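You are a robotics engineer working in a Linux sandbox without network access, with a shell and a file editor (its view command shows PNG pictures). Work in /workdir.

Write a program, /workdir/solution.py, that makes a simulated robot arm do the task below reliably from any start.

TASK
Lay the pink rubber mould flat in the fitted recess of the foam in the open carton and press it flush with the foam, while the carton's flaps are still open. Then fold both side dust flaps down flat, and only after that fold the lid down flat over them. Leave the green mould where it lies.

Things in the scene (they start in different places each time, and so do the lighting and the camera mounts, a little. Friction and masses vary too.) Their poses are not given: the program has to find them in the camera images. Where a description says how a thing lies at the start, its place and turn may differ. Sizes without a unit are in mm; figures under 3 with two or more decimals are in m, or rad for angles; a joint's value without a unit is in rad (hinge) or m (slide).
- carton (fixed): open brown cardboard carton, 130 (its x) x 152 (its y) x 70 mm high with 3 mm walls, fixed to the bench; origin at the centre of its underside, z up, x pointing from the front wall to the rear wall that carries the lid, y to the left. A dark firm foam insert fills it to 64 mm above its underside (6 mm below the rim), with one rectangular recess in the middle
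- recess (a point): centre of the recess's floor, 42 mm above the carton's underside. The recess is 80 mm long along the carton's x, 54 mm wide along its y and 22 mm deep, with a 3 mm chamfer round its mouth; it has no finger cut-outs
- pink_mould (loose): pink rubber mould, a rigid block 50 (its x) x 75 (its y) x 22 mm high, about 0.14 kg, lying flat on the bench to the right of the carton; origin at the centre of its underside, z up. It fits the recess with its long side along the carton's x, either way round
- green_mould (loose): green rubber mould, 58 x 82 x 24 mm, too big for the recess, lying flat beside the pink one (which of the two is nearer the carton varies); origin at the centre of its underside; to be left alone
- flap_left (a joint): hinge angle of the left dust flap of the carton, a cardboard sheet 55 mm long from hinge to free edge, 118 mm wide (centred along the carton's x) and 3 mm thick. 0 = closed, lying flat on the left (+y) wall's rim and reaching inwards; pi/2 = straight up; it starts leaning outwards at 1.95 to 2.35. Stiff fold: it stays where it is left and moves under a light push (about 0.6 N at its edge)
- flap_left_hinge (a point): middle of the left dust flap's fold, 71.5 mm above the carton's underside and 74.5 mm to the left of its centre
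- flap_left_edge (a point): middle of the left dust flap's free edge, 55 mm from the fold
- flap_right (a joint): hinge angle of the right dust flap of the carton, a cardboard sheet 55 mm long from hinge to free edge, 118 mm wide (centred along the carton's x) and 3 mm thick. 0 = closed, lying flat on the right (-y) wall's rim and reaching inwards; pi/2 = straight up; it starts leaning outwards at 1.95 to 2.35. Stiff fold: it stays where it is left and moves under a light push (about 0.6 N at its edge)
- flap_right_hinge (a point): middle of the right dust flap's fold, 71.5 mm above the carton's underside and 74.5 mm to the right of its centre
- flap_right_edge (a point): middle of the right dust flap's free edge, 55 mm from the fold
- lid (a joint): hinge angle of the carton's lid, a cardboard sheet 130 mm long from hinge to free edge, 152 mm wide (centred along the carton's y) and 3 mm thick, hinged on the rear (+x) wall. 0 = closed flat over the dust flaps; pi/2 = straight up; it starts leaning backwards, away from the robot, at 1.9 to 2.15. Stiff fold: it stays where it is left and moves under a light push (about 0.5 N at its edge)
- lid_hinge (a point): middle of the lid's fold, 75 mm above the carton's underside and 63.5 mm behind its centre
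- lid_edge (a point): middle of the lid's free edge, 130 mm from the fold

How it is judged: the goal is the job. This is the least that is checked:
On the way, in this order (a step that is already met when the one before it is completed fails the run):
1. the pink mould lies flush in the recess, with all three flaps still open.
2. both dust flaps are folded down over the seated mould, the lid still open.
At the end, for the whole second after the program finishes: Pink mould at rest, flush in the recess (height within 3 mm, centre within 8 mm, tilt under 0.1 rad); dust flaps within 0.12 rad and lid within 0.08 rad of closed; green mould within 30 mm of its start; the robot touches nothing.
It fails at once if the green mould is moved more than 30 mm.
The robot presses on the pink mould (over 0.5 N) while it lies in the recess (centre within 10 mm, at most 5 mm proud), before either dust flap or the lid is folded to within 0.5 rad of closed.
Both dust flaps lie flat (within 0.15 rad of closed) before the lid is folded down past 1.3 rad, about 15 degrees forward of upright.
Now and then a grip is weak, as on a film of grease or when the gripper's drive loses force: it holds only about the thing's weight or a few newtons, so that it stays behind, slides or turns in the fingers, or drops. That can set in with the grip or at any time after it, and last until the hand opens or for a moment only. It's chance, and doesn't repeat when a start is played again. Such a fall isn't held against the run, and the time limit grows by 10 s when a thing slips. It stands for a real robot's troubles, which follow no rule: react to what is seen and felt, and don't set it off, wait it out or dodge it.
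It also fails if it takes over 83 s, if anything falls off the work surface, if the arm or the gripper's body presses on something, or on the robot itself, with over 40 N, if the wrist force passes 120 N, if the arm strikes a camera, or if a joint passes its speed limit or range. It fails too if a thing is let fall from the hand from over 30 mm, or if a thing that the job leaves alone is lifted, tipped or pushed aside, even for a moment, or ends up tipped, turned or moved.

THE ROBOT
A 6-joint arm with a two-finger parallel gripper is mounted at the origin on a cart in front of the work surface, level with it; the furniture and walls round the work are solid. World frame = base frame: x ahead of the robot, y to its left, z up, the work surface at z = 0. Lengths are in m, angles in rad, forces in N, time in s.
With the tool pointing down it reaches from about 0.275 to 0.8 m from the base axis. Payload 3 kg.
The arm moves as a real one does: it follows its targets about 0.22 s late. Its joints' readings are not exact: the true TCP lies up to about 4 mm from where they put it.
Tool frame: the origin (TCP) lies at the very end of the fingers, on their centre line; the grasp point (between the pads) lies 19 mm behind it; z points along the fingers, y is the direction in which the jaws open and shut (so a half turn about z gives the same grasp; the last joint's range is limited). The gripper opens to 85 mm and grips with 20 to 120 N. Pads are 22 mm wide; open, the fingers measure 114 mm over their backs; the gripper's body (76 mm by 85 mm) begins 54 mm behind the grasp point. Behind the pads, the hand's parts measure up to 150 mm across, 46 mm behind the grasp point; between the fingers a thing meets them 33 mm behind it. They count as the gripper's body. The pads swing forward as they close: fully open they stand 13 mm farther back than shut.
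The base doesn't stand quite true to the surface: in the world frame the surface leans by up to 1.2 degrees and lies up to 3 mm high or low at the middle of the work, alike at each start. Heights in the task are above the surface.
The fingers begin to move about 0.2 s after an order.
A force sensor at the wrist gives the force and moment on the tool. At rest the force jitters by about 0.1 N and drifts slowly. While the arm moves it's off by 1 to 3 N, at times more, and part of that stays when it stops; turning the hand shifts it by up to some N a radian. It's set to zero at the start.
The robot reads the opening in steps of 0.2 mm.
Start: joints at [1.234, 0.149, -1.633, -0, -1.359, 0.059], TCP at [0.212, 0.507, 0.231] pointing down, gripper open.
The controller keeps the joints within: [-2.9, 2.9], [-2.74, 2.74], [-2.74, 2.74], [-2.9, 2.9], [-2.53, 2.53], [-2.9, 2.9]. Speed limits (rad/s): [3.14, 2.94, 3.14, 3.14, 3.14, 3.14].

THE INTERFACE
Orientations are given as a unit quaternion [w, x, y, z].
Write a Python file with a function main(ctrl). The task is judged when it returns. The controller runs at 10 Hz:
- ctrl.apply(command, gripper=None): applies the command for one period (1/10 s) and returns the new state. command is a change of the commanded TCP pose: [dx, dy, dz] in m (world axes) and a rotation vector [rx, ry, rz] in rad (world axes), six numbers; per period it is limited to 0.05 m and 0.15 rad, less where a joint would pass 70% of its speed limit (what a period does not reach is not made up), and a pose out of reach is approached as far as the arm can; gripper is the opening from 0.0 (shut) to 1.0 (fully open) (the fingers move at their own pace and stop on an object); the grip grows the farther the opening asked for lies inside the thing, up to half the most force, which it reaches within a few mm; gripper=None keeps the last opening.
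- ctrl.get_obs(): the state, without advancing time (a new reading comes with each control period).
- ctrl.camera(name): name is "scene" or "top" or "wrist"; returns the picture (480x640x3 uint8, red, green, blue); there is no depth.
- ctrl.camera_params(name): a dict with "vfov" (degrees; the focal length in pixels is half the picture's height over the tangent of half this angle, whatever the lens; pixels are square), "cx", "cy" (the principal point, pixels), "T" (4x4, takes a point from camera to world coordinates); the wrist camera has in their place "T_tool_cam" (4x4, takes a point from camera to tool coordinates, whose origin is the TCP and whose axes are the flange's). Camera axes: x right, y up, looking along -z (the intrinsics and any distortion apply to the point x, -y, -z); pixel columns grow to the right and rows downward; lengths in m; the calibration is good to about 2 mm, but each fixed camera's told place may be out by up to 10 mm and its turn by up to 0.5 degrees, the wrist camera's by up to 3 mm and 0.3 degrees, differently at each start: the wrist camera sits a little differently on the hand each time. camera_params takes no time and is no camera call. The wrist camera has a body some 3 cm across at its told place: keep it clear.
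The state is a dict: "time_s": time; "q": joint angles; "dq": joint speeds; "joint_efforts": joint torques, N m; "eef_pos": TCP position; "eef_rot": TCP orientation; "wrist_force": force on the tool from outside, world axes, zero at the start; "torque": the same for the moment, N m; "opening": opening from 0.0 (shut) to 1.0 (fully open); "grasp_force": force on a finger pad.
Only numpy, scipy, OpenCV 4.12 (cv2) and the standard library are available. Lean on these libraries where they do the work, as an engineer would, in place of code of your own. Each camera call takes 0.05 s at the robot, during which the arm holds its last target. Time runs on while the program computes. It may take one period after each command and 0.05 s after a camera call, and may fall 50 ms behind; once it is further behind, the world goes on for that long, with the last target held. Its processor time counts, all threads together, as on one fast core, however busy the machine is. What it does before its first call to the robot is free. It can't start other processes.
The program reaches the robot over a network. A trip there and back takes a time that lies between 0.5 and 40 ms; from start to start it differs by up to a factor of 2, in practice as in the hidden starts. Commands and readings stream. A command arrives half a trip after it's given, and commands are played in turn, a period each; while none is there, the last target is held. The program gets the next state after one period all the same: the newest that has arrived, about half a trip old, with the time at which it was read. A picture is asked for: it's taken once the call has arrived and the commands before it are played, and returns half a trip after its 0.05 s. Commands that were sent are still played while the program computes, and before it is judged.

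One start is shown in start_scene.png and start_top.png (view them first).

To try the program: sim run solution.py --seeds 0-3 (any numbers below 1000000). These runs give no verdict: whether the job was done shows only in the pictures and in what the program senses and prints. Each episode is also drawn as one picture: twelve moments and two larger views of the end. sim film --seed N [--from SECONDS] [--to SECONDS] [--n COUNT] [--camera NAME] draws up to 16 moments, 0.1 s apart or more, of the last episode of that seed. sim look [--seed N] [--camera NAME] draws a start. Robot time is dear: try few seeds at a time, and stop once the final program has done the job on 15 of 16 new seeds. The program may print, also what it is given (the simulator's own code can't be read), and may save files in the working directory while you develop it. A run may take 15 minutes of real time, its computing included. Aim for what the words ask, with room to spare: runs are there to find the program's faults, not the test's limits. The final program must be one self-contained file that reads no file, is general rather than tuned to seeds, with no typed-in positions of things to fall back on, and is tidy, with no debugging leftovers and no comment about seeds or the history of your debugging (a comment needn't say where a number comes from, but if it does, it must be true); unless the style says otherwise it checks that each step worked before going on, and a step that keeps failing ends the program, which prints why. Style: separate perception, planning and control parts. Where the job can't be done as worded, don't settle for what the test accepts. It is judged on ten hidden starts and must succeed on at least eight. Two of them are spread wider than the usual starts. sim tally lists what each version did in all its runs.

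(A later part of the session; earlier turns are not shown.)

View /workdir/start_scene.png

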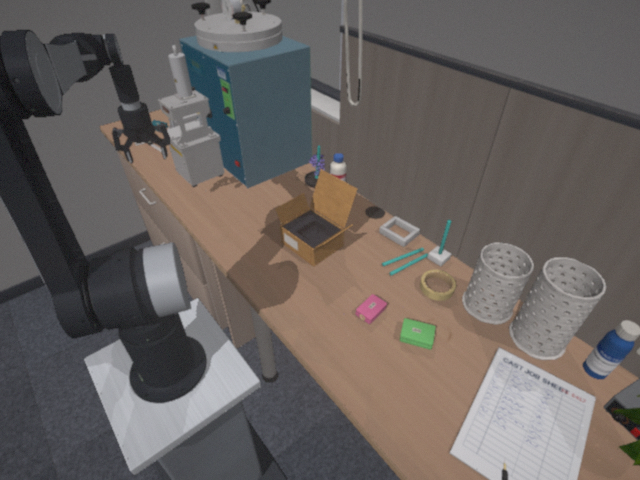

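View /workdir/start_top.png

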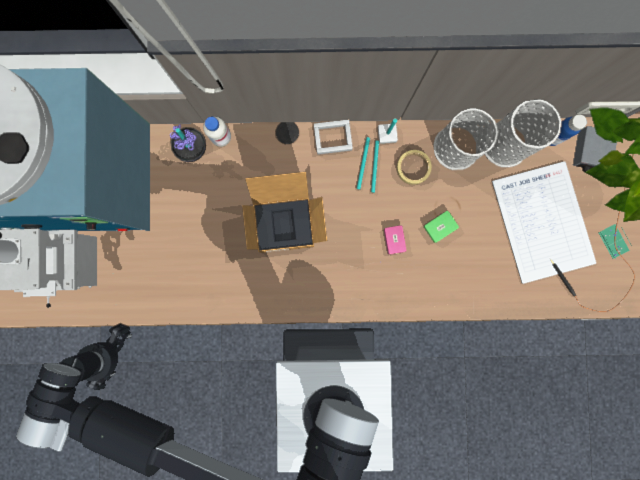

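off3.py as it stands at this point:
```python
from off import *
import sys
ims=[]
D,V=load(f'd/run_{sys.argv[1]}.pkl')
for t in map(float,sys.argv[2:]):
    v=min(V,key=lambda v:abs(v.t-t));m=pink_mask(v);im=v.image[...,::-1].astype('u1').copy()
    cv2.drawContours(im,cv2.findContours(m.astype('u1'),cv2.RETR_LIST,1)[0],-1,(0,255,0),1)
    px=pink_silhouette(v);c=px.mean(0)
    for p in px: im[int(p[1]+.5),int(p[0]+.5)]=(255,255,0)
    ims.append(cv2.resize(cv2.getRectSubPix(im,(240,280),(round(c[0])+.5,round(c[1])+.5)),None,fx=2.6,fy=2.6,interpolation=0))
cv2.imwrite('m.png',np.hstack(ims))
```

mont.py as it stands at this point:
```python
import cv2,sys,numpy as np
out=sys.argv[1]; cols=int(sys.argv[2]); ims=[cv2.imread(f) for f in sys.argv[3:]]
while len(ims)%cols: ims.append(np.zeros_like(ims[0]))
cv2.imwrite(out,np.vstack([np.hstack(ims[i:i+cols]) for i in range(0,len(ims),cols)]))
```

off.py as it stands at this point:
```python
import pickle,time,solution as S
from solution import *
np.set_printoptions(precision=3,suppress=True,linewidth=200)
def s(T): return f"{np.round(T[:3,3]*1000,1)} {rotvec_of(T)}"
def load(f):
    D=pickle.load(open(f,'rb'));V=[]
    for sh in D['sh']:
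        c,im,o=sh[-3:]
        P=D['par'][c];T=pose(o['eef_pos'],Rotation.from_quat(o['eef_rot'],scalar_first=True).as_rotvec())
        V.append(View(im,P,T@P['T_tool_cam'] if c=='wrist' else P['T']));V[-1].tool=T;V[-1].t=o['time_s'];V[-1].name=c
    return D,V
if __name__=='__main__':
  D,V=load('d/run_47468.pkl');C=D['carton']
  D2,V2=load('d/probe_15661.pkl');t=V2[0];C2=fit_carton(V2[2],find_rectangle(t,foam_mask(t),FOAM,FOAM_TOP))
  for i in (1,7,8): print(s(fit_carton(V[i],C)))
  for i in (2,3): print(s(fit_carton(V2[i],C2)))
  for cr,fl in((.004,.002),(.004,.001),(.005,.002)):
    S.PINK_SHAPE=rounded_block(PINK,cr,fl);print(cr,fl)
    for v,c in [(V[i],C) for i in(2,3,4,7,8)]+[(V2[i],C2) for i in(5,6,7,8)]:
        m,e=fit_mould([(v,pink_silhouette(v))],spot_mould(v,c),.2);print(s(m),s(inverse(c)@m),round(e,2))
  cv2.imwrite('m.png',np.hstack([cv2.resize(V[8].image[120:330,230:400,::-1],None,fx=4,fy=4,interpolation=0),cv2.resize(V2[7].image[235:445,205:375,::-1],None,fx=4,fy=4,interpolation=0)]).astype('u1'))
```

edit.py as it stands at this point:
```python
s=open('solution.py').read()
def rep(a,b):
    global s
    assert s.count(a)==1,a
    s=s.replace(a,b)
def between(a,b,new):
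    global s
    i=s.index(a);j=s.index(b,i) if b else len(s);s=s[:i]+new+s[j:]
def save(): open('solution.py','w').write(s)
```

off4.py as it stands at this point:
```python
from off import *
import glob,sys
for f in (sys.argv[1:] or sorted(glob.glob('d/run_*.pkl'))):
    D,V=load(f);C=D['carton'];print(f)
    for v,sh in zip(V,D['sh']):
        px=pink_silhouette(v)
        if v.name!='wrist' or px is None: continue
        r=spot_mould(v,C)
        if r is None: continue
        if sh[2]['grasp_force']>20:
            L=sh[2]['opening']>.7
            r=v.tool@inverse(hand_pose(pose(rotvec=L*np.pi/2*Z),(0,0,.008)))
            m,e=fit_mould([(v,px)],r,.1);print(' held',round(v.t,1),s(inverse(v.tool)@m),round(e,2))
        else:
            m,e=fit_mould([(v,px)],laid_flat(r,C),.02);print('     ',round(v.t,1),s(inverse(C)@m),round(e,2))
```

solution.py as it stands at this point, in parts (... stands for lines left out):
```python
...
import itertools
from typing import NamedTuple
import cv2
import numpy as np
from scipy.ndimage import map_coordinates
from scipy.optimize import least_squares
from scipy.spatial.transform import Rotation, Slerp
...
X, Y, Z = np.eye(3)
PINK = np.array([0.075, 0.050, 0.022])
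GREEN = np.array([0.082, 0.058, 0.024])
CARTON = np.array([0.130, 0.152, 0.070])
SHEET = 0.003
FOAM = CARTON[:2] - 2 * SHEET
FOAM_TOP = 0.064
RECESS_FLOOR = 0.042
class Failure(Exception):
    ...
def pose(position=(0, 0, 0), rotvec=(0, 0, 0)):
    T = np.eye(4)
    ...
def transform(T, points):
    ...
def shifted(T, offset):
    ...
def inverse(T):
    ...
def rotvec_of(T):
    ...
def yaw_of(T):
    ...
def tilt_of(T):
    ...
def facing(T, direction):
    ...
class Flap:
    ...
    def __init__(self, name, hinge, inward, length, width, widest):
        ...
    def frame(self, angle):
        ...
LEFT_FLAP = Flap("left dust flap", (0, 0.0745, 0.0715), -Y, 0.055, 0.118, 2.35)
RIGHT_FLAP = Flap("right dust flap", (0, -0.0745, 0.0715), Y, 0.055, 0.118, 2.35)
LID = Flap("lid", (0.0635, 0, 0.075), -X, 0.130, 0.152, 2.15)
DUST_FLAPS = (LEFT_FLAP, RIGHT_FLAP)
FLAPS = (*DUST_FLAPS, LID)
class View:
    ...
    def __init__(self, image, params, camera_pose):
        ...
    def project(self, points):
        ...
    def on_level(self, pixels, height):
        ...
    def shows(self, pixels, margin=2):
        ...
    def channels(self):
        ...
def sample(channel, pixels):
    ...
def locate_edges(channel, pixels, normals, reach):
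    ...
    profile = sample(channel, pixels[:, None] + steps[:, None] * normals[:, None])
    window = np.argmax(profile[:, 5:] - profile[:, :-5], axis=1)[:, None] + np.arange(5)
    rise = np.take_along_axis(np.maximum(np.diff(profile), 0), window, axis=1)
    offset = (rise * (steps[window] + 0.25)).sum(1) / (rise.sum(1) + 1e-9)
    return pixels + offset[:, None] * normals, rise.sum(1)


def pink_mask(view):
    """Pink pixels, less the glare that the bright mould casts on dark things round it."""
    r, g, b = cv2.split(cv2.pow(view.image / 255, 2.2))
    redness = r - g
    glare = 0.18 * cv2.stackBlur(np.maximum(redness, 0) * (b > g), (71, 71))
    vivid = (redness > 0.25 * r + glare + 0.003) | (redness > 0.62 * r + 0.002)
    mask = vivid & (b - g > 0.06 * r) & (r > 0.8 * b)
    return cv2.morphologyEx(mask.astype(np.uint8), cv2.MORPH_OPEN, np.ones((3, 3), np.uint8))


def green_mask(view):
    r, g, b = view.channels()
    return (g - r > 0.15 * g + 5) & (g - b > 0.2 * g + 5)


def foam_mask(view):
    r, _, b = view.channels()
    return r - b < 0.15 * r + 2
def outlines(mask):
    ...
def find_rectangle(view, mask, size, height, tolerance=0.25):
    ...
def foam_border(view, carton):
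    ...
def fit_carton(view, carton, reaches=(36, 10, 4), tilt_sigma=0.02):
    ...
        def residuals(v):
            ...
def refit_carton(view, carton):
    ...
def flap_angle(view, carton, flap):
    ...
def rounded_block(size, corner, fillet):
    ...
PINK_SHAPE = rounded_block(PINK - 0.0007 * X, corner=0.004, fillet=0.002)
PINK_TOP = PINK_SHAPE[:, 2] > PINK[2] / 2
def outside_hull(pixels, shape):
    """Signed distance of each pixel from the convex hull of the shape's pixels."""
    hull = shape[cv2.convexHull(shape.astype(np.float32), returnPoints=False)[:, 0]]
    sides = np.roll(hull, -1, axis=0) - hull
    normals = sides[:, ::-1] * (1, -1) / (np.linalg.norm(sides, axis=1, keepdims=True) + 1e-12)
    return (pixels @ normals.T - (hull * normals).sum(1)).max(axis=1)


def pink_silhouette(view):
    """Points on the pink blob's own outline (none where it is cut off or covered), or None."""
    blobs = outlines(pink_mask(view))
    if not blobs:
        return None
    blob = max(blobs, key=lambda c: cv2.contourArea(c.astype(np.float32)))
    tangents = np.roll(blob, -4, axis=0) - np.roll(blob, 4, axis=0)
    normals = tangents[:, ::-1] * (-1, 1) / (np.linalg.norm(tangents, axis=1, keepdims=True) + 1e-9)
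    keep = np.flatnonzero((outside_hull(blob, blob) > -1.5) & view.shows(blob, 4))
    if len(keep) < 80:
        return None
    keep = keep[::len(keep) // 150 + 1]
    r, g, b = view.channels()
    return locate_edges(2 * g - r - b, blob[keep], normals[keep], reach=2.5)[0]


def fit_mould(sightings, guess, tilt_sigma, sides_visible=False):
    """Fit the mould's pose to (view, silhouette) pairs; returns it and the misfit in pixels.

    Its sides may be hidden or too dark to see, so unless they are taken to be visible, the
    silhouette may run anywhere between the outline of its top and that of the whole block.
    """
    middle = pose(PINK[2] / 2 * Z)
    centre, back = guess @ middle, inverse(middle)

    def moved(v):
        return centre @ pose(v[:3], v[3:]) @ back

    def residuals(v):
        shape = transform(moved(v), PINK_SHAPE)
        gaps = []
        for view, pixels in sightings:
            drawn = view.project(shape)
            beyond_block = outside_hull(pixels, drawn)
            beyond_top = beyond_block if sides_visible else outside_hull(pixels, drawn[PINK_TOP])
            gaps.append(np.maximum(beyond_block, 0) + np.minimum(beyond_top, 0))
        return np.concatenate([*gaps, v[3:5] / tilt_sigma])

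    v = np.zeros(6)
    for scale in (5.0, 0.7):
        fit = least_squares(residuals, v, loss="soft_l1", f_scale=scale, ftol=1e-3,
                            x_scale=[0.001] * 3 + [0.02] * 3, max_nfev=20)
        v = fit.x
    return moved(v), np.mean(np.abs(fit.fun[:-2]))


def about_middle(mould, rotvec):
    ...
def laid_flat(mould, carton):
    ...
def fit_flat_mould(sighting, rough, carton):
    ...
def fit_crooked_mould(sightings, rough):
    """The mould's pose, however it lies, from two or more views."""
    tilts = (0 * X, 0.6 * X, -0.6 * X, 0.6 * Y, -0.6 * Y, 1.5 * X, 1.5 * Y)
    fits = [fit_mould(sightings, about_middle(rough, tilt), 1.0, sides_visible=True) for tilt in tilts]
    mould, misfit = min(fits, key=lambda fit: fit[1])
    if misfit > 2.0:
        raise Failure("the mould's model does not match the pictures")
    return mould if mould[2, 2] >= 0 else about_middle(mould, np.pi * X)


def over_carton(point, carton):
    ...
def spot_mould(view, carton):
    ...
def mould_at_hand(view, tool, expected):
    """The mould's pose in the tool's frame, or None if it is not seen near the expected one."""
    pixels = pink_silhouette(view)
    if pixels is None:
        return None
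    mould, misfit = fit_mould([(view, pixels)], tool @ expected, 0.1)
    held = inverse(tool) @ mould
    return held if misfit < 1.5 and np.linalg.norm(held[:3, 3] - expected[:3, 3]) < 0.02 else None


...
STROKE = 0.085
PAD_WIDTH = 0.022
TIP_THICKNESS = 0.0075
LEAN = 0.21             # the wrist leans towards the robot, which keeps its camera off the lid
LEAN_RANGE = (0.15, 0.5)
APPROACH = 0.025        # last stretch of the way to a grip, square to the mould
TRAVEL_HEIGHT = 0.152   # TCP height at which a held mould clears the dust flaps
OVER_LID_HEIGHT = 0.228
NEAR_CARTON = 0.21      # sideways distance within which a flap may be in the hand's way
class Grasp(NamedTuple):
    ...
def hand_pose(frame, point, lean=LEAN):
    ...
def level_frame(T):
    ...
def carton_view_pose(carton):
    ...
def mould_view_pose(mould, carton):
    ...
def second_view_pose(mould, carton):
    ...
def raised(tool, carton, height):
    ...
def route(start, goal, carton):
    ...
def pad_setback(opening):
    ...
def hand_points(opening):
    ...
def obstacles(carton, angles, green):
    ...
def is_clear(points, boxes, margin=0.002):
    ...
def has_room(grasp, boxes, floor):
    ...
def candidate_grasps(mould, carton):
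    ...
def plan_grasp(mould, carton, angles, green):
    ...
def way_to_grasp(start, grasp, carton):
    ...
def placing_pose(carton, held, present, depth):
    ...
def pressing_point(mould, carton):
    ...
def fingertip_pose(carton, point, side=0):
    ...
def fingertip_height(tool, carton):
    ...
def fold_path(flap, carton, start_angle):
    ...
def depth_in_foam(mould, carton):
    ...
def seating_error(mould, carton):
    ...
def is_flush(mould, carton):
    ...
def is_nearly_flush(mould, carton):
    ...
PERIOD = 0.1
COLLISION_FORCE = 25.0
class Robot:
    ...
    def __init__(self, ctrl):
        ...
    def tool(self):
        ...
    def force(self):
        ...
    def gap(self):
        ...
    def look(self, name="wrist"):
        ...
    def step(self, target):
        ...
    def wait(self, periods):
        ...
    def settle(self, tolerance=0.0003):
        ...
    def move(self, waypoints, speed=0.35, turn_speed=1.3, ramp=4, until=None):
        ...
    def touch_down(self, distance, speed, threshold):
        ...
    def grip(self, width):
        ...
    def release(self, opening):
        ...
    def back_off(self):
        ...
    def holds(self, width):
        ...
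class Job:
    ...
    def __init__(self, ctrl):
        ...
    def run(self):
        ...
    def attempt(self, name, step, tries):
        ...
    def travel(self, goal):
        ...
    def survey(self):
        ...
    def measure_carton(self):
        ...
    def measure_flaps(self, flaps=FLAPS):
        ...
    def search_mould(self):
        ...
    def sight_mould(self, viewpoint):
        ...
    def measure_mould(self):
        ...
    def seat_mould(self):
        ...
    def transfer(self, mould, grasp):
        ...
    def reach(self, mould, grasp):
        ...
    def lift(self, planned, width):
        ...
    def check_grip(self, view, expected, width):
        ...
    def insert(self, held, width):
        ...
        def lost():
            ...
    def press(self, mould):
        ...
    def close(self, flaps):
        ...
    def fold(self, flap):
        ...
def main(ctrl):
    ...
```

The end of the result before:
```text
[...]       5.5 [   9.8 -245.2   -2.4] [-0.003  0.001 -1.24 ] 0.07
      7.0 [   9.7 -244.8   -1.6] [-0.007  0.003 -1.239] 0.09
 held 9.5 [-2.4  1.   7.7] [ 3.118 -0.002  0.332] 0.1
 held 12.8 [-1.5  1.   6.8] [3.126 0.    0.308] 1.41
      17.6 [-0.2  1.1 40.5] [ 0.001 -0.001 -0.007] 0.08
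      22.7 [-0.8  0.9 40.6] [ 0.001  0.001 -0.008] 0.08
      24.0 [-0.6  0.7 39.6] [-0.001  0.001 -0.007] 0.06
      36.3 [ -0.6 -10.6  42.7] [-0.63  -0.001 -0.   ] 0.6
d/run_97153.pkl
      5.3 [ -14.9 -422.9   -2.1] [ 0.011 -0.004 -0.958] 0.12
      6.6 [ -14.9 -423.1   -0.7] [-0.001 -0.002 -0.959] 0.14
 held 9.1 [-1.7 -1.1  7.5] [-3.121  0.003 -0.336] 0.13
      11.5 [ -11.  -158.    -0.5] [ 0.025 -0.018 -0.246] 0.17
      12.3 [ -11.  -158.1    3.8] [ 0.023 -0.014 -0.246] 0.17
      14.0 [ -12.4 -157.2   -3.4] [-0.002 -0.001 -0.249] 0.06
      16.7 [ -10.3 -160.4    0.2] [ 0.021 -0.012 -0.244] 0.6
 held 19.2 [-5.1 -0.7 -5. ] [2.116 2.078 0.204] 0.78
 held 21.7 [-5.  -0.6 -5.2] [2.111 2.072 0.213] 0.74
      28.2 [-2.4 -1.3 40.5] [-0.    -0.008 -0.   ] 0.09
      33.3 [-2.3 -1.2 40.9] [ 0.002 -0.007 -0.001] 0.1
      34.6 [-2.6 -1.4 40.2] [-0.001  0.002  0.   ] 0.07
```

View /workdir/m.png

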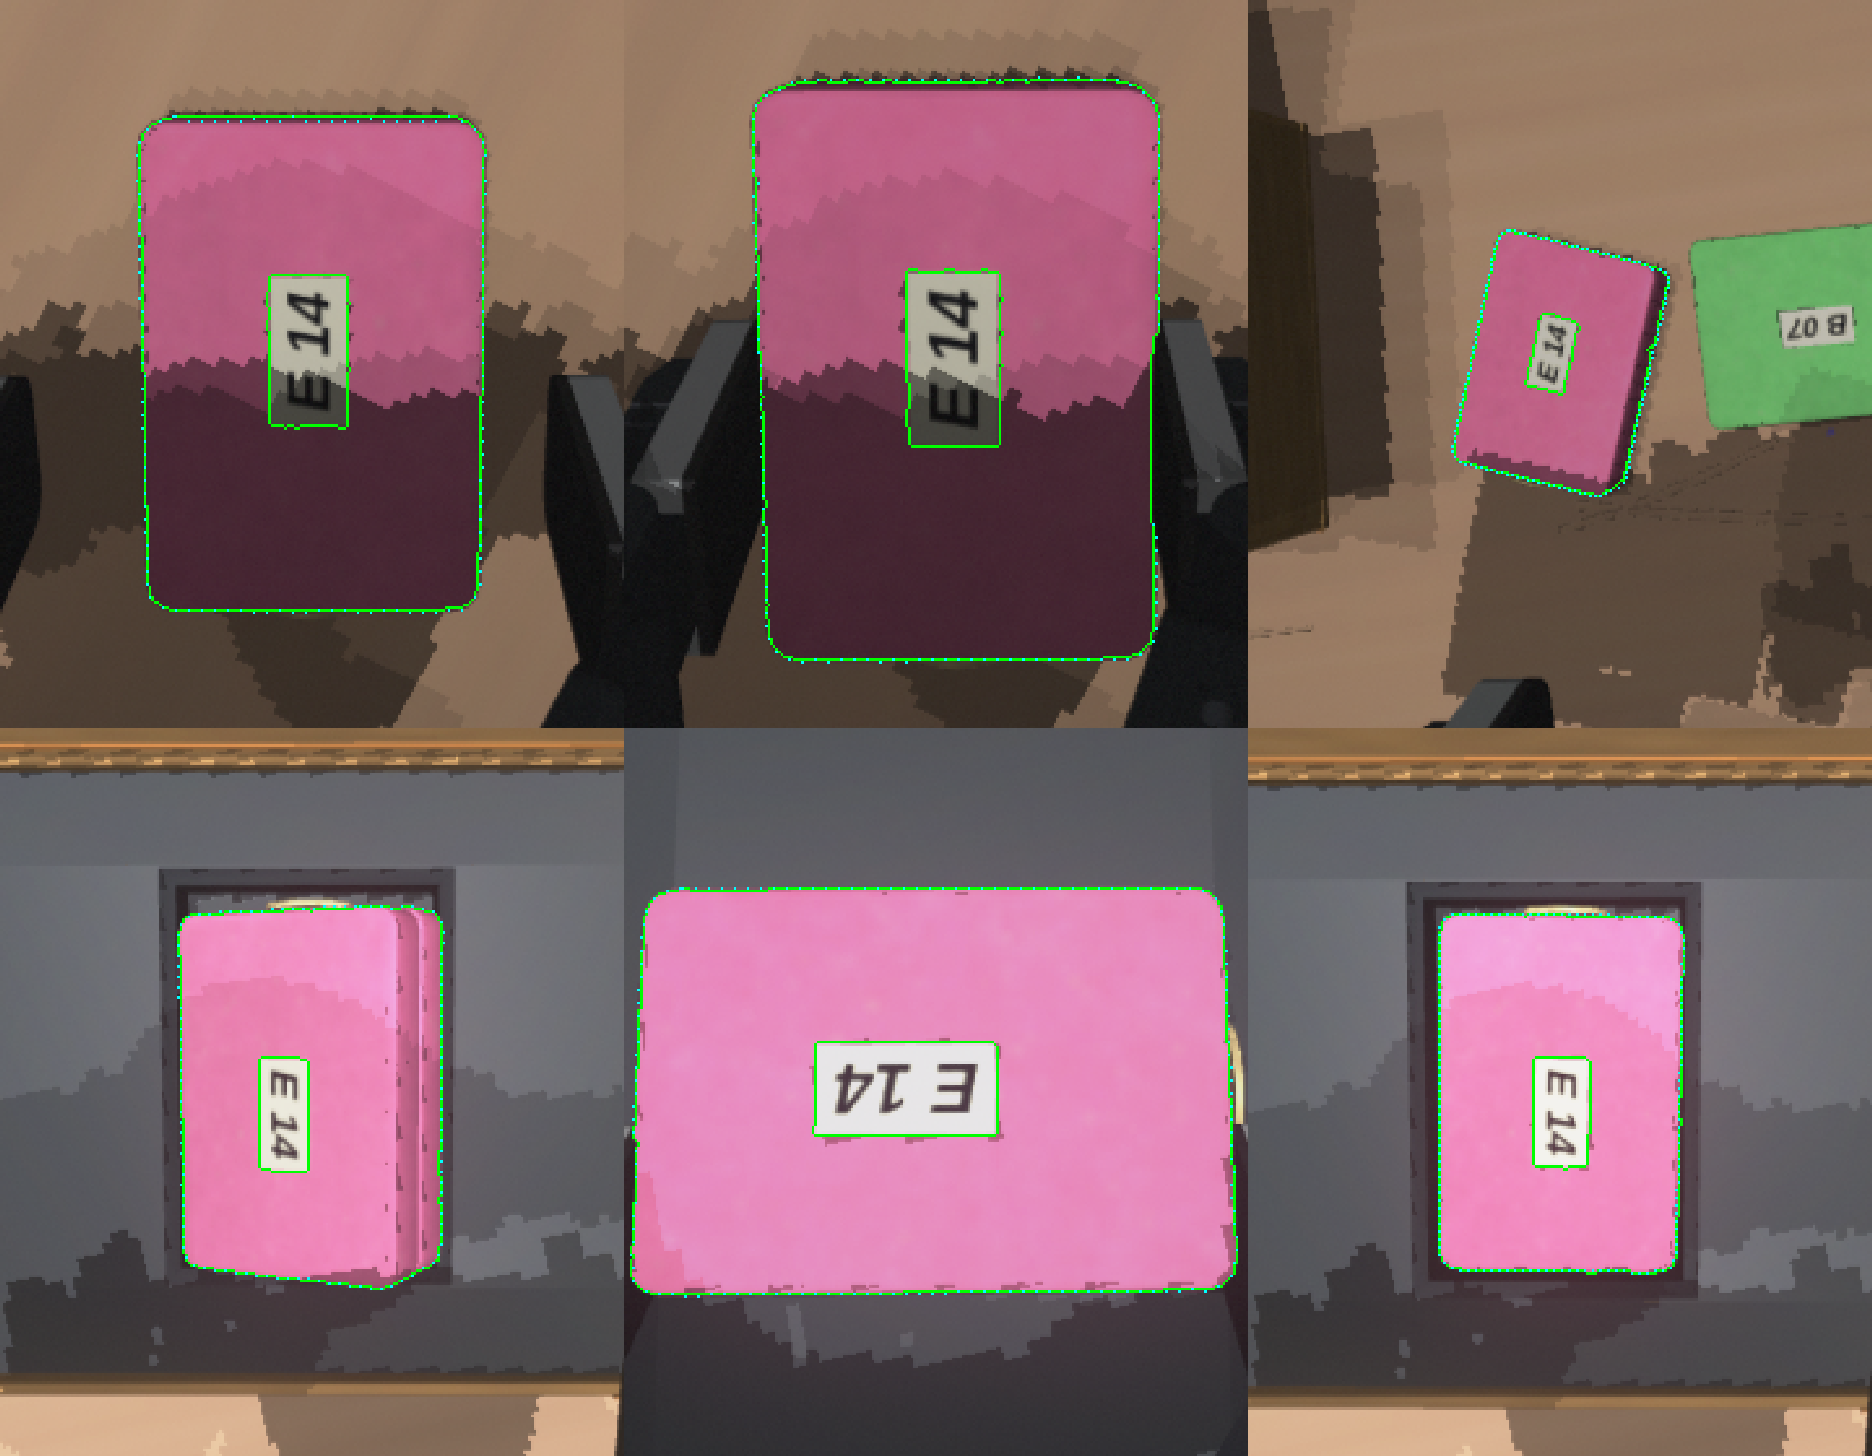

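```bash
cd /workdir; python3 off3.py 87223 12.8 9.5; cp m.png m1.png;python3 off3.py 97153 16.7 21.7;  python3 mont.py m.png 1 m1.png m.png; python3 - <<'E'
from off import *
D,V=load('d/run_87223.pkl');v=min(V,key=lambda v:abs(v.t-12.8))
for r in (330,380,420): print(v.image[r,372:396:2].astype(int).tolist(),'\n',v.image[r,208:232:2].astype(int).tolist())
E
```

View /workdir/m.png

```text
[[244, 154, 208], [244, 147, 201], [182, 99, 130], [102, 62, 73], [100, 61, 72], [128, 107, 112], [149, 133, 137], [147, 132, 136], [146, 132, 135], [145, 131, 135], [144, 131, 134], [143, 132, 135]] 
 [[139, 130, 133], [139, 130, 132], [140, 130, 133], [139, 130, 132], [142, 132, 134], [122, 108, 110], [87, 55, 63], [88, 55, 63], [88, 51, 60], [242, 143, 194], [244, 150, 201], [244, 150, 200]]
[[240, 141, 188], [174, 94, 122], [92, 52, 63], [84, 49, 58], [83, 47, 58], [81, 47, 57], [80, 48, 57], [79, 47, 56], [77, 48, 56], [79, 52, 60], [76, 50, 58], [96, 80, 83]] 
 [[54, 35, 39], [56, 36, 41], [58, 38, 42], [60, 38, 44], [60, 39, 44], [63, 41, 47], [65, 39, 46], [65, 40, 46], [68, 42, 47], [94, 54, 68], [161, 87, 113], [238, 134, 182]]
[[156, 84, 111], [155, 83, 109], [126, 68, 89], [75, 59, 66], [64, 41, 47], [61, 39, 43], [58, 35, 42], [58, 36, 42], [64, 47, 51], [64, 48, 52], [63, 47, 51], [60, 46, 51]] 
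 [[38, 31, 32], [40, 29, 31], [41, 32, 34], [39, 28, 30], [42, 31, 35], [46, 38, 39], [58, 49, 53], [57, 50, 54], [59, 50, 55], [60, 50, 55], [148, 80, 105], [155, 83, 110]]
```

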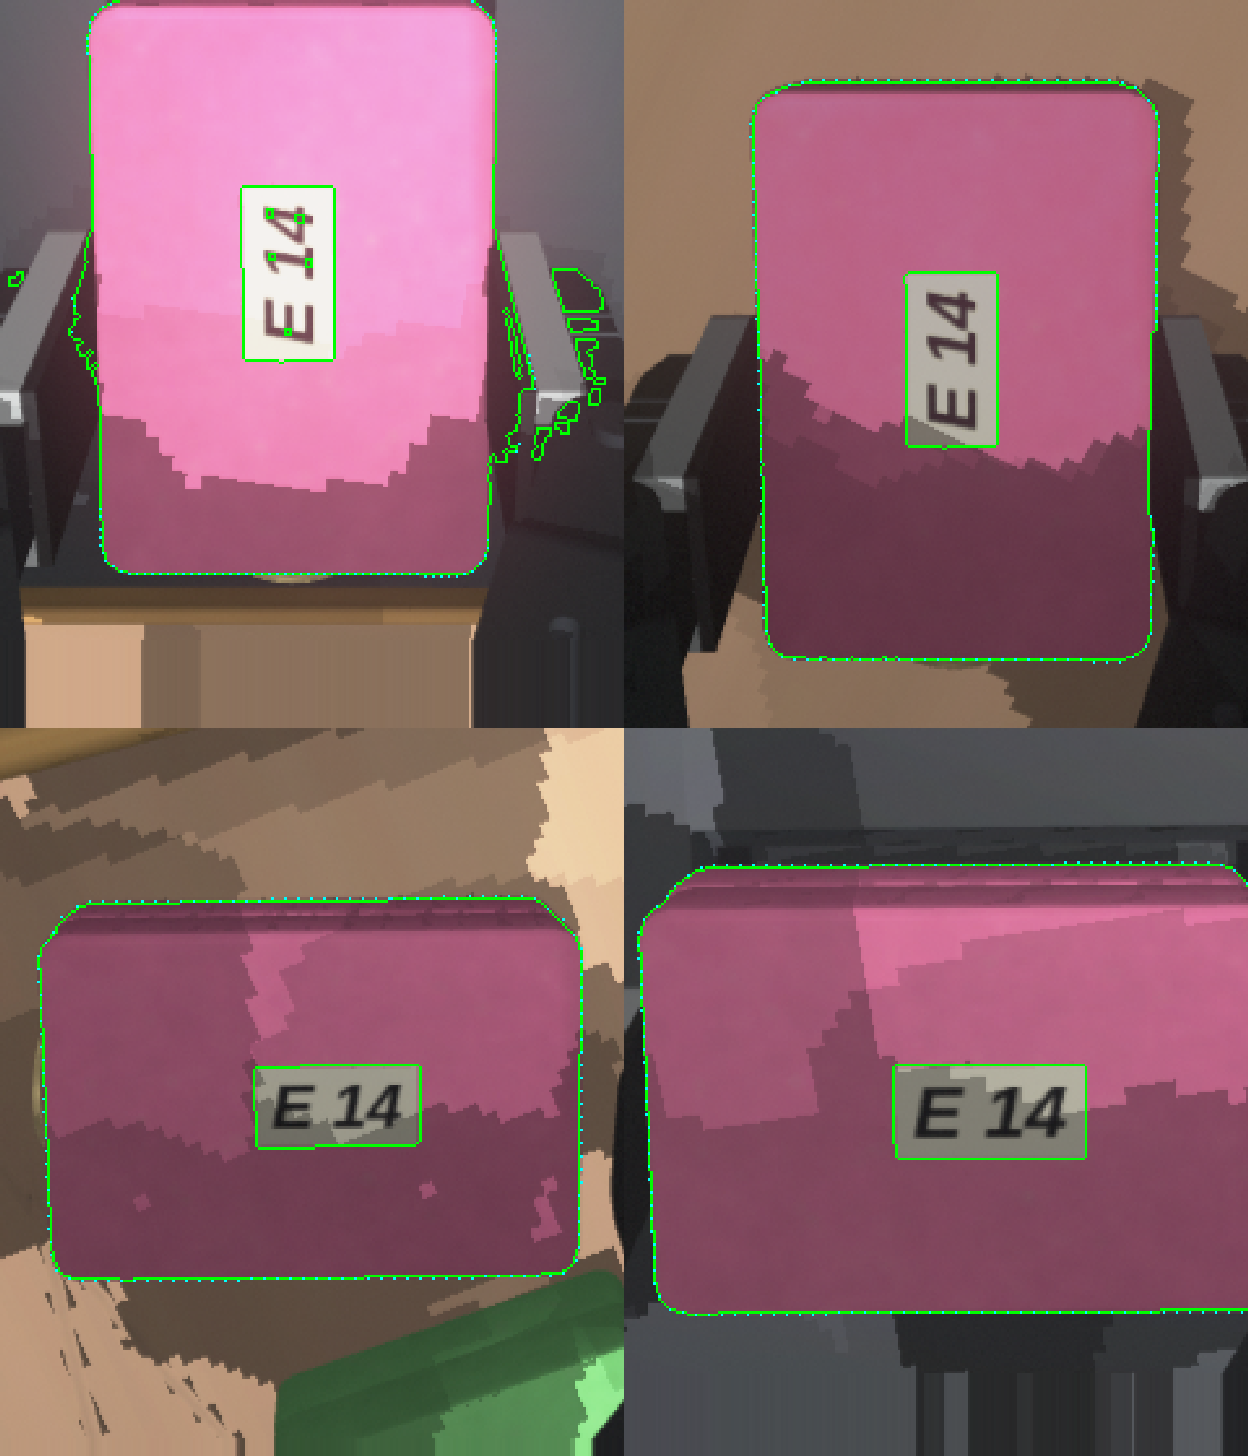

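```bash
cd /workdir; python3 - <<'E'
from edit import *
between("def pink_mask(","def green_mask",'''def pink_mask(view):
    """The mould's pixels. Its glare tints dark things pink, so edges decide the doubtful ones."""
    r, g, b = cv2.split(cv2.pow(view.image / 255, 2.2))
    redness = r - g - 0.25 * r - 0.003
    tinted = (redness > 0) & (b - g > 0.06 * r) & (r > 0.8 * b)
    glare = 0.4 * cv2.stackBlur((r - g) * r * r * tinted, (91, 91))
    sure = cv2.morphologyEx((tinted & (redness > glare)).astype(np.uint8), cv2.MORPH_OPEN,
                            np.ones((5, 5), np.uint8))
    markers = np.where(sure, 2, ~tinted).astype(np.int32)
    return (cv2.watershed(view.image.astype(np.uint8), markers) == 2).astype(np.uint8)


''')
save()
E
python3 off3.py 87223 12.8 9.5 17.6; cp m.png m1.png;python3 off3.py 97153 6.6 9.1 14;  python3 mont.py m.png 1 m1.png m.png; python3 off4.py | awk '/pkl/{f=$0;next}{n++; if($NF>0.33)print f,$0}END{print n}'; python3 - <<'E'
from off import *
D,V=load('d/run_87223.pkl');t=time.time();pink_mask(V[2]);print(time.time()-t)
P=D['par']['top']
bad=0
for i in range(1,41):
    t=View(cv2.imread(f'pics/look_{i}.png')[...,::-1].copy(),P,P['T'])
    C=find_rectangle(t,foam_mask(t),FOAM,FOAM_TOP);m=spot_mould(t,C);print(np.round(m[:2,3]*1000).astype(int),round(yaw_of(m),2),end='; ')
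E
```

View /workdir/m.png

```text
d/run_20019.pkl       41.4 [ -0.7 -10.5  43.2] [-0.628  0.005 -0.001] 0.61
d/run_23592.pkl  held 9.0 [-1.9 -0.6  7.3] [ 3.116 -0.006  0.352] 0.4
d/run_23592.pkl       14.1 [-0.2 -1.6 57.7] [-0.035 -0.19  -0.015] 0.82
d/run_30623.pkl       35.3 [ -1.3 -10.3  42.5] [-0.607 -0.005 -0.003] 0.56
d/run_32039.pkl  held 8.9 [-1.3 -1.   7. ] [ 3.119 -0.001  0.356] 1.02
d/run_32039.pkl  held 11.8 [-1.2 -1.   6.7] [-3.117  0.004 -0.364] 1.52
d/run_32039.pkl       35.2 [ -2.4 -10.4  43.4] [-0.644 -0.004 -0.007] 0.58
d/run_47468.pkl       8.8 [ -28.3 -540.1    4.3] [-0.014 -0.001 -0.367] 0.34
d/run_47468.pkl       40.8 [ -1.5 -10.7  43.8] [-0.625 -0.002 -0.003] 0.69
d/run_49479.pkl  held 9.3 [-1.7 -0.5  8.1] [3.12  0.002 0.355] 0.37
d/run_49479.pkl       36.4 [ -1.1 -10.3  42.7] [-0.601  0.002  0.001] 0.55
d/run_72902.pkl  held 9.1 [-1.8 -0.   7.4] [3.119 0.    0.349] 0.34
d/run_72902.pkl  held 12.3 [-1.3  0.2  6.7] [ 3.122 -0.004  0.339] 0.98
d/run_72902.pkl       35.2 [ -1.1 -10.5  43.6] [-0.652 -0.001  0.001] 0.58
d/run_73080.pkl       2.4 [  -5.7 -157.2    2. ] [ 0.395 -0.089 -0.287] 0.6
d/run_73080.pkl       37.4 [ -0.5 -10.5  42.9] [-0.626  0.003 -0.003] 0.55
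d/run_84617.pkl       34.7 [ -0.9 -10.8  42.6] [-0.628  0.001 -0.004] 0.58
d/run_87223.pkl       2.5 [   1.2 -292.7 -103. ] [ 0.011 -0.19   0.363] 0.44
d/run_87223.pkl  held 12.8 [ 22.2   7.8 -25.7] [-3.037 -0.137  0.414] 0.34
d/run_87223.pkl       36.3 [ -0.6 -10.6  42.7] [-0.63  -0.001 -0.   ] 0.6
d/run_97153.pkl       16.7 [ -10.3 -160.4    0.2] [ 0.021 -0.012 -0.244] 0.6
d/run_97153.pkl  held 19.2 [-5.1 -0.8 -4.9] [2.114 2.08  0.202] 0.84
d/run_97153.pkl  held 21.7 [-5.  -0.8 -5. ] [2.116 2.085 0.204] 0.82
131
0.04058122634887695
[ 631 -226] 0.01; [ 458 -323] 0.56; [ 397 -241] 0.11; [ 545 -213] -0.55; [ 477 -236] 0.42; [ 553 -260] -0.66; [ 446 -284] -1.07; [ 610 -255] 0.64; [569 -63] -1.1; [ 433 -204] 0.72; [ 558 -242] -1.56; [ 545 -199] 0.99; [ 604 -205] -1.46; [473 -88] -0.87; [ 595 -212] 1.33; [ 579 -370] -0.87; [ 408 -203] -1.13; [ 427 -159] 0.3; [ 374 -267] -0.16; [ 519 -169] -0.3; [ 459 -108] 0.96; [ 438 -237] -1.06; [ 388 -267] -1.58; [ 502 -281] 0.53; [ 482 -321] -0.54; [438 -74] -0.19; [ 520 -198] -1.45; [ 418 -341] 0.01; [ 551 -386] -1.58; [ 536 -267] 0.91; [ 551 -301] -0.78; [519 -53] -1.18; [ 347 -242] 0.4; [ 412 -216] -0.32; [ 502 -278] 1.25; [ 561 -328] -1.01; [ 454 -317] 0.64; [ 503 -182] -0.66; [ 597 -234] -0.18; [ 398 -215] -1.57;
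```

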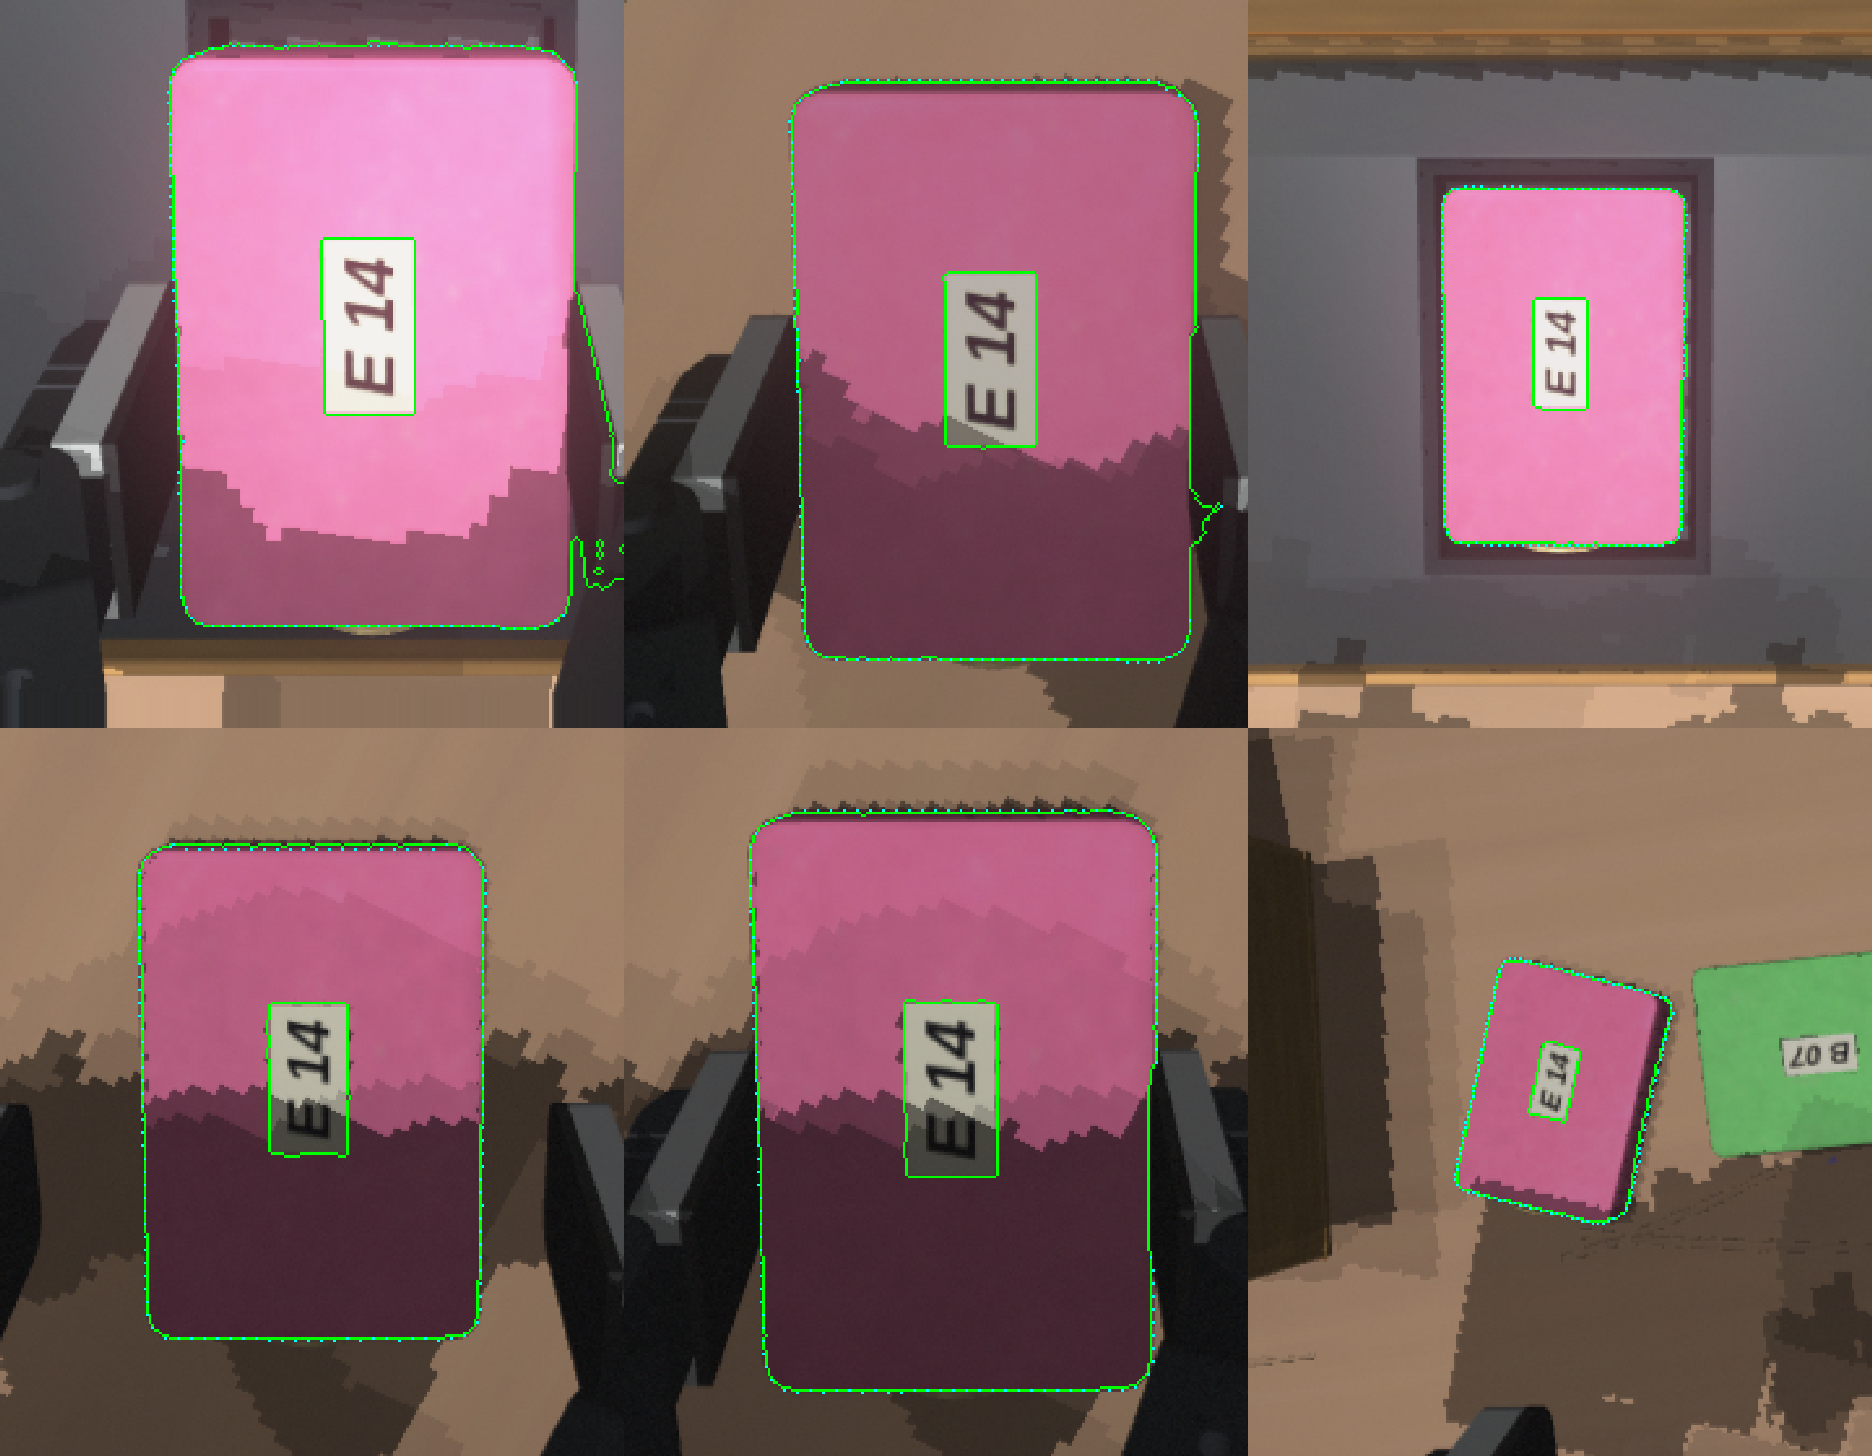

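```bash
cd /workdir; python3 - <<'E'
from edit import *
between("def pink_mask(","def green_mask",'''def pink_mask(view):
    """Pink pixels, less those that only the bright mould's glare has tinted."""
    r, g, b = cv2.split(cv2.pow(view.image / 255, 2.2))
    redness = r - g - 0.25 * r - 0.003
    tinted = (redness > 0) & (b - g > 0.06 * r) & (r > 0.8 * b)
    glare = 0.27 * cv2.stackBlur((r - g) * r * tinted, (91, 91))
    mask = cv2.morphologyEx((tinted & (redness > glare)).astype(np.uint8), cv2.MORPH_OPEN,
                            np.ones((3, 3), np.uint8))
    return cv2.morphologyEx(mask, cv2.MORPH_CLOSE, np.ones((15, 15), np.uint8)) & tinted


''')
between("def pink_silhouette(","def fit_mould(",'''def pink_silhouette(view):
    """Points where the largest pink blob has a sharp edge, or None."""
    blobs = outlines(pink_mask(view))
    if not blobs:
        return None
    blob = max(blobs, key=lambda c: cv2.contourArea(c.astype(np.float32)))
    tangents = np.roll(blob, -4, axis=0) - np.roll(blob, 4, axis=0)
    normals = tangents[:, ::-1] * (-1, 1) / (np.linalg.norm(tangents, axis=1, keepdims=True) + 1e-9)
    r, g, b = view.channels()
    edges, strength = locate_edges(2 * g - r - b, blob, normals, reach=3)
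    edges = edges[(strength > 18) & view.shows(blob, 4)]
    return edges[::len(edges) // 150 + 1] if len(edges) >= 80 else None


''')
rep('''    for scale in (5.0, 0.7):
        fit = least_squares(residuals, v, loss="soft_l1", f_scale=scale, ftol=1e-3,''','''    for loss, scale in (("soft_l1", 2.0), ("cauchy", 0.7)):
        fit = least_squares(residuals, v, loss=loss, f_scale=scale, ftol=1e-3,''')
rep("np.mean(np.abs(fit.fun[:-2]))","np.minimum(np.abs(fit.fun[:-2]), 2).mean()")
rep("return held if misfit < 1.5 and","return held if misfit < 1.1 and")
rep("if misfit > 2.0:","if misfit > 1.4:")
save()
E
python3 off4.py | awk '/pkl/{f=$0;next}{n++; if($NF>0.33)print f,$0}END{print n}'
cat > stress.py <<'E'
from off import *
import glob,copy
def mod(v,gain,k,gam):
    w=copy.copy(v);L=(v.image/255)**(2.2*gam)*gain
    L=L+k*cv2.GaussianBlur(np.maximum(L-.3,0),(0,0),16)
    w.image=np.round(255*np.clip(L,0,1)**(1/2.2)).astype('f4');return w
R={}
for f in sorted(glob.glob('d/run_*.pkl')):
    D,V=load(f);C=D['carton']
    for v,sh in zip(V,D['sh']):
        if v.name!='wrist' or pink_silhouette(v) is None or spot_mould(v,C) is None: continue
        held=sh[2]['grasp_force']>20
        if not held and sh[2]['opening']<.95: continue
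        def fit(v):
            r=v.tool@inverse(hand_pose(pose(rotvec=(sh[2]['opening']>.7)*np.pi/2*Z),(0,0,.008))) if held else laid_flat(spot_mould(v,C),C)
            return fit_mould([(v,pink_silhouette(v))],r,.1 if held else .02)
        m,e=fit(v)
        if e>.45 and not held or tilt_of(m)>.1 and not held: continue
        for p in ((1,.15,1),(1.4,.05,1),(.5,0,1),(1.2,0,1.3)):
            try: m2,e2=fit(mod(v,*p));d=inverse(m)@m2;r=(np.linalg.norm(d[:2,3])*1000,abs(d[2,3])*1000,tilt_of(d),e2)
            except Exception as x: r=(99,99,9,9)
            R.setdefault(p,[]).append(r)
            if r[0]>1.5 or r[1]>2.5 or r[3]>(.9 if held else .5): print(f,round(v.t,1),held,p,np.round(r,2))
for p,r in R.items(): print(p,len(r),np.percentile(r,[50,95],axis=0).round(2).tolist())
E
python3 stress.py
```

```text
d/run_20019.pkl       9.0 [  97.9 -464.6   -2.4] [ 0.006  0.021 -1.359] 0.64
d/run_20019.pkl  held 14.9 [-2.   1.   7.6] [ 3.11  -0.003  0.359] 0.42
d/run_20019.pkl  held 18.1 [-1.8  1.   7.3] [ 3.113 -0.     0.346] 0.42
d/run_20019.pkl       41.4 [ -0.1 -10.7  45.1] [-0.649 -0.048 -0.027] 0.46
d/run_23592.pkl  held 9.0 [-1.9 -0.6  7.3] [ 3.117 -0.005  0.351] 0.39
d/run_23592.pkl       14.1 [-1.1 -1.  57.6] [-0.003 -0.159 -0.014] 0.67
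d/run_23592.pkl  held 22.1 [ 8.2 -1.   8.5] [2.08 2.08 0.31] 0.62
d/run_30623.pkl       35.3 [ -1.4 -10.3  41.6] [-0.608 -0.001 -0.002] 0.47
d/run_32039.pkl  held 8.9 [-1.7 -1.1  7.5] [3.113 0.002 0.358] 0.45
d/run_32039.pkl  held 11.8 [-1.5 -1.1  7.2] [3.116 0.004 0.346] 0.44
d/run_32039.pkl       35.2 [ -1.8 -10.6  46.3] [-0.712 -0.061 -0.033] 0.37
d/run_46693.pkl  held 17.5 [-1.8  0.6  7.5] [-3.117  0.    -0.322] 0.4
d/run_47468.pkl       8.8 [ -28.3 -540.1    4.4] [-0.009  0.006 -0.368] 0.54
d/run_47468.pkl  held 14.6 [-1.4  0.4  8.1] [ 3.099 -0.009  0.407] 0.44
d/run_47468.pkl  held 18.1 [-1.4  0.4  8.1] [ 3.099 -0.01   0.407] 0.4
d/run_47468.pkl       40.8 [ -0.9 -11.3  45.8] [-0.677 -0.055 -0.051] 0.67
d/run_49479.pkl  held 9.3 [-1.9 -0.4  8.3] [3.119 0.001 0.361] 0.46
d/run_49479.pkl  held 12.5 [-1.5 -0.5  7.7] [3.121 0.001 0.355] 0.44
d/run_49479.pkl       36.4 [ -1.  -10.3  42.6] [-0.607 -0.004 -0.002] 0.47
d/run_72902.pkl  held 9.1 [-1.9  0.   7.4] [ 3.118 -0.     0.357] 0.41
d/run_72902.pkl  held 12.3 [-1.6  0.   7.1] [ 3.118 -0.001  0.34 ] 0.43
d/run_72902.pkl       35.2 [ -0.4 -10.9  47.7] [-0.716 -0.075 -0.035] 0.37
d/run_73080.pkl       2.4 [  -5.5 -156.1    4.5] [ 0.414 -0.08  -0.306] 0.46
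d/run_73080.pkl       37.4 [  0.2 -10.8  45.6] [-0.651 -0.057 -0.03 ] 0.39
d/run_84617.pkl       34.7 [ -0.9 -10.9  41.9] [-0.633 -0.007 -0.01 ] 0.48
d/run_85923.pkl  held 9.2 [-2.3 -0.1  6.5] [-3.122 -0.005 -0.309] 0.45
d/run_87223.pkl       2.5 [  -5.6 -308.2 -133.3] [0.204 0.037 0.305] 0.38
d/run_87223.pkl       36.3 [  0.1 -11.   46.8] [-0.659 -0.064 -0.028] 0.43
d/run_97153.pkl       16.7 [ -10.2 -160.     0.9] [ 0.049 -0.033 -0.235] 0.5
d/run_97153.pkl  held 19.2 [-5.1 -0.6 -4.6] [2.103 2.068 0.187] 0.75
d/run_97153.pkl  held 21.7 [-4.4 -1.  -5.6] [2.142 2.092 0.161] 0.73
131
d/run_23592.pkl 20.3 True (0.5, 0, 1) [2.91 1.95 0.2  0.62]
d/run_23592.pkl 20.3 True (1.2, 0, 1.3) [2.89 1.86 0.2  0.62]
d/run_23592.pkl 22.1 True (1, 0.15, 1) [3.06 1.13 0.19 0.23]
d/run_72902.pkl 2.5 False (1.2, 0, 1.3) [1.83 2.82 0.   0.05]
d/run_73080.pkl 4.7 False (1.2, 0, 1.3) [3.18 6.11 0.05 0.04]
d/run_73080.pkl 24.1 False (1.4, 0.05, 1) [0.03 0.11 0.   0.55]
(1, 0.15, 1) 95 [[0.02, 0.04, 0.0, 0.13], [0.17, 0.27, 0.01, 0.47]]
(1.4, 0.05, 1) 95 [[0.03, 0.11, 0.0, 0.12], [0.18, 0.49, 0.01, 0.5]]
(0.5, 0, 1) 95 [[0.01, 0.02, 0.0, 0.12], [0.11, 0.15, 0.01, 0.48]]
(1.2, 0, 1.3) 95 [[0.05, 0.26, 0.0, 0.13], [0.4, 0.74, 0.02, 0.48]]
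```

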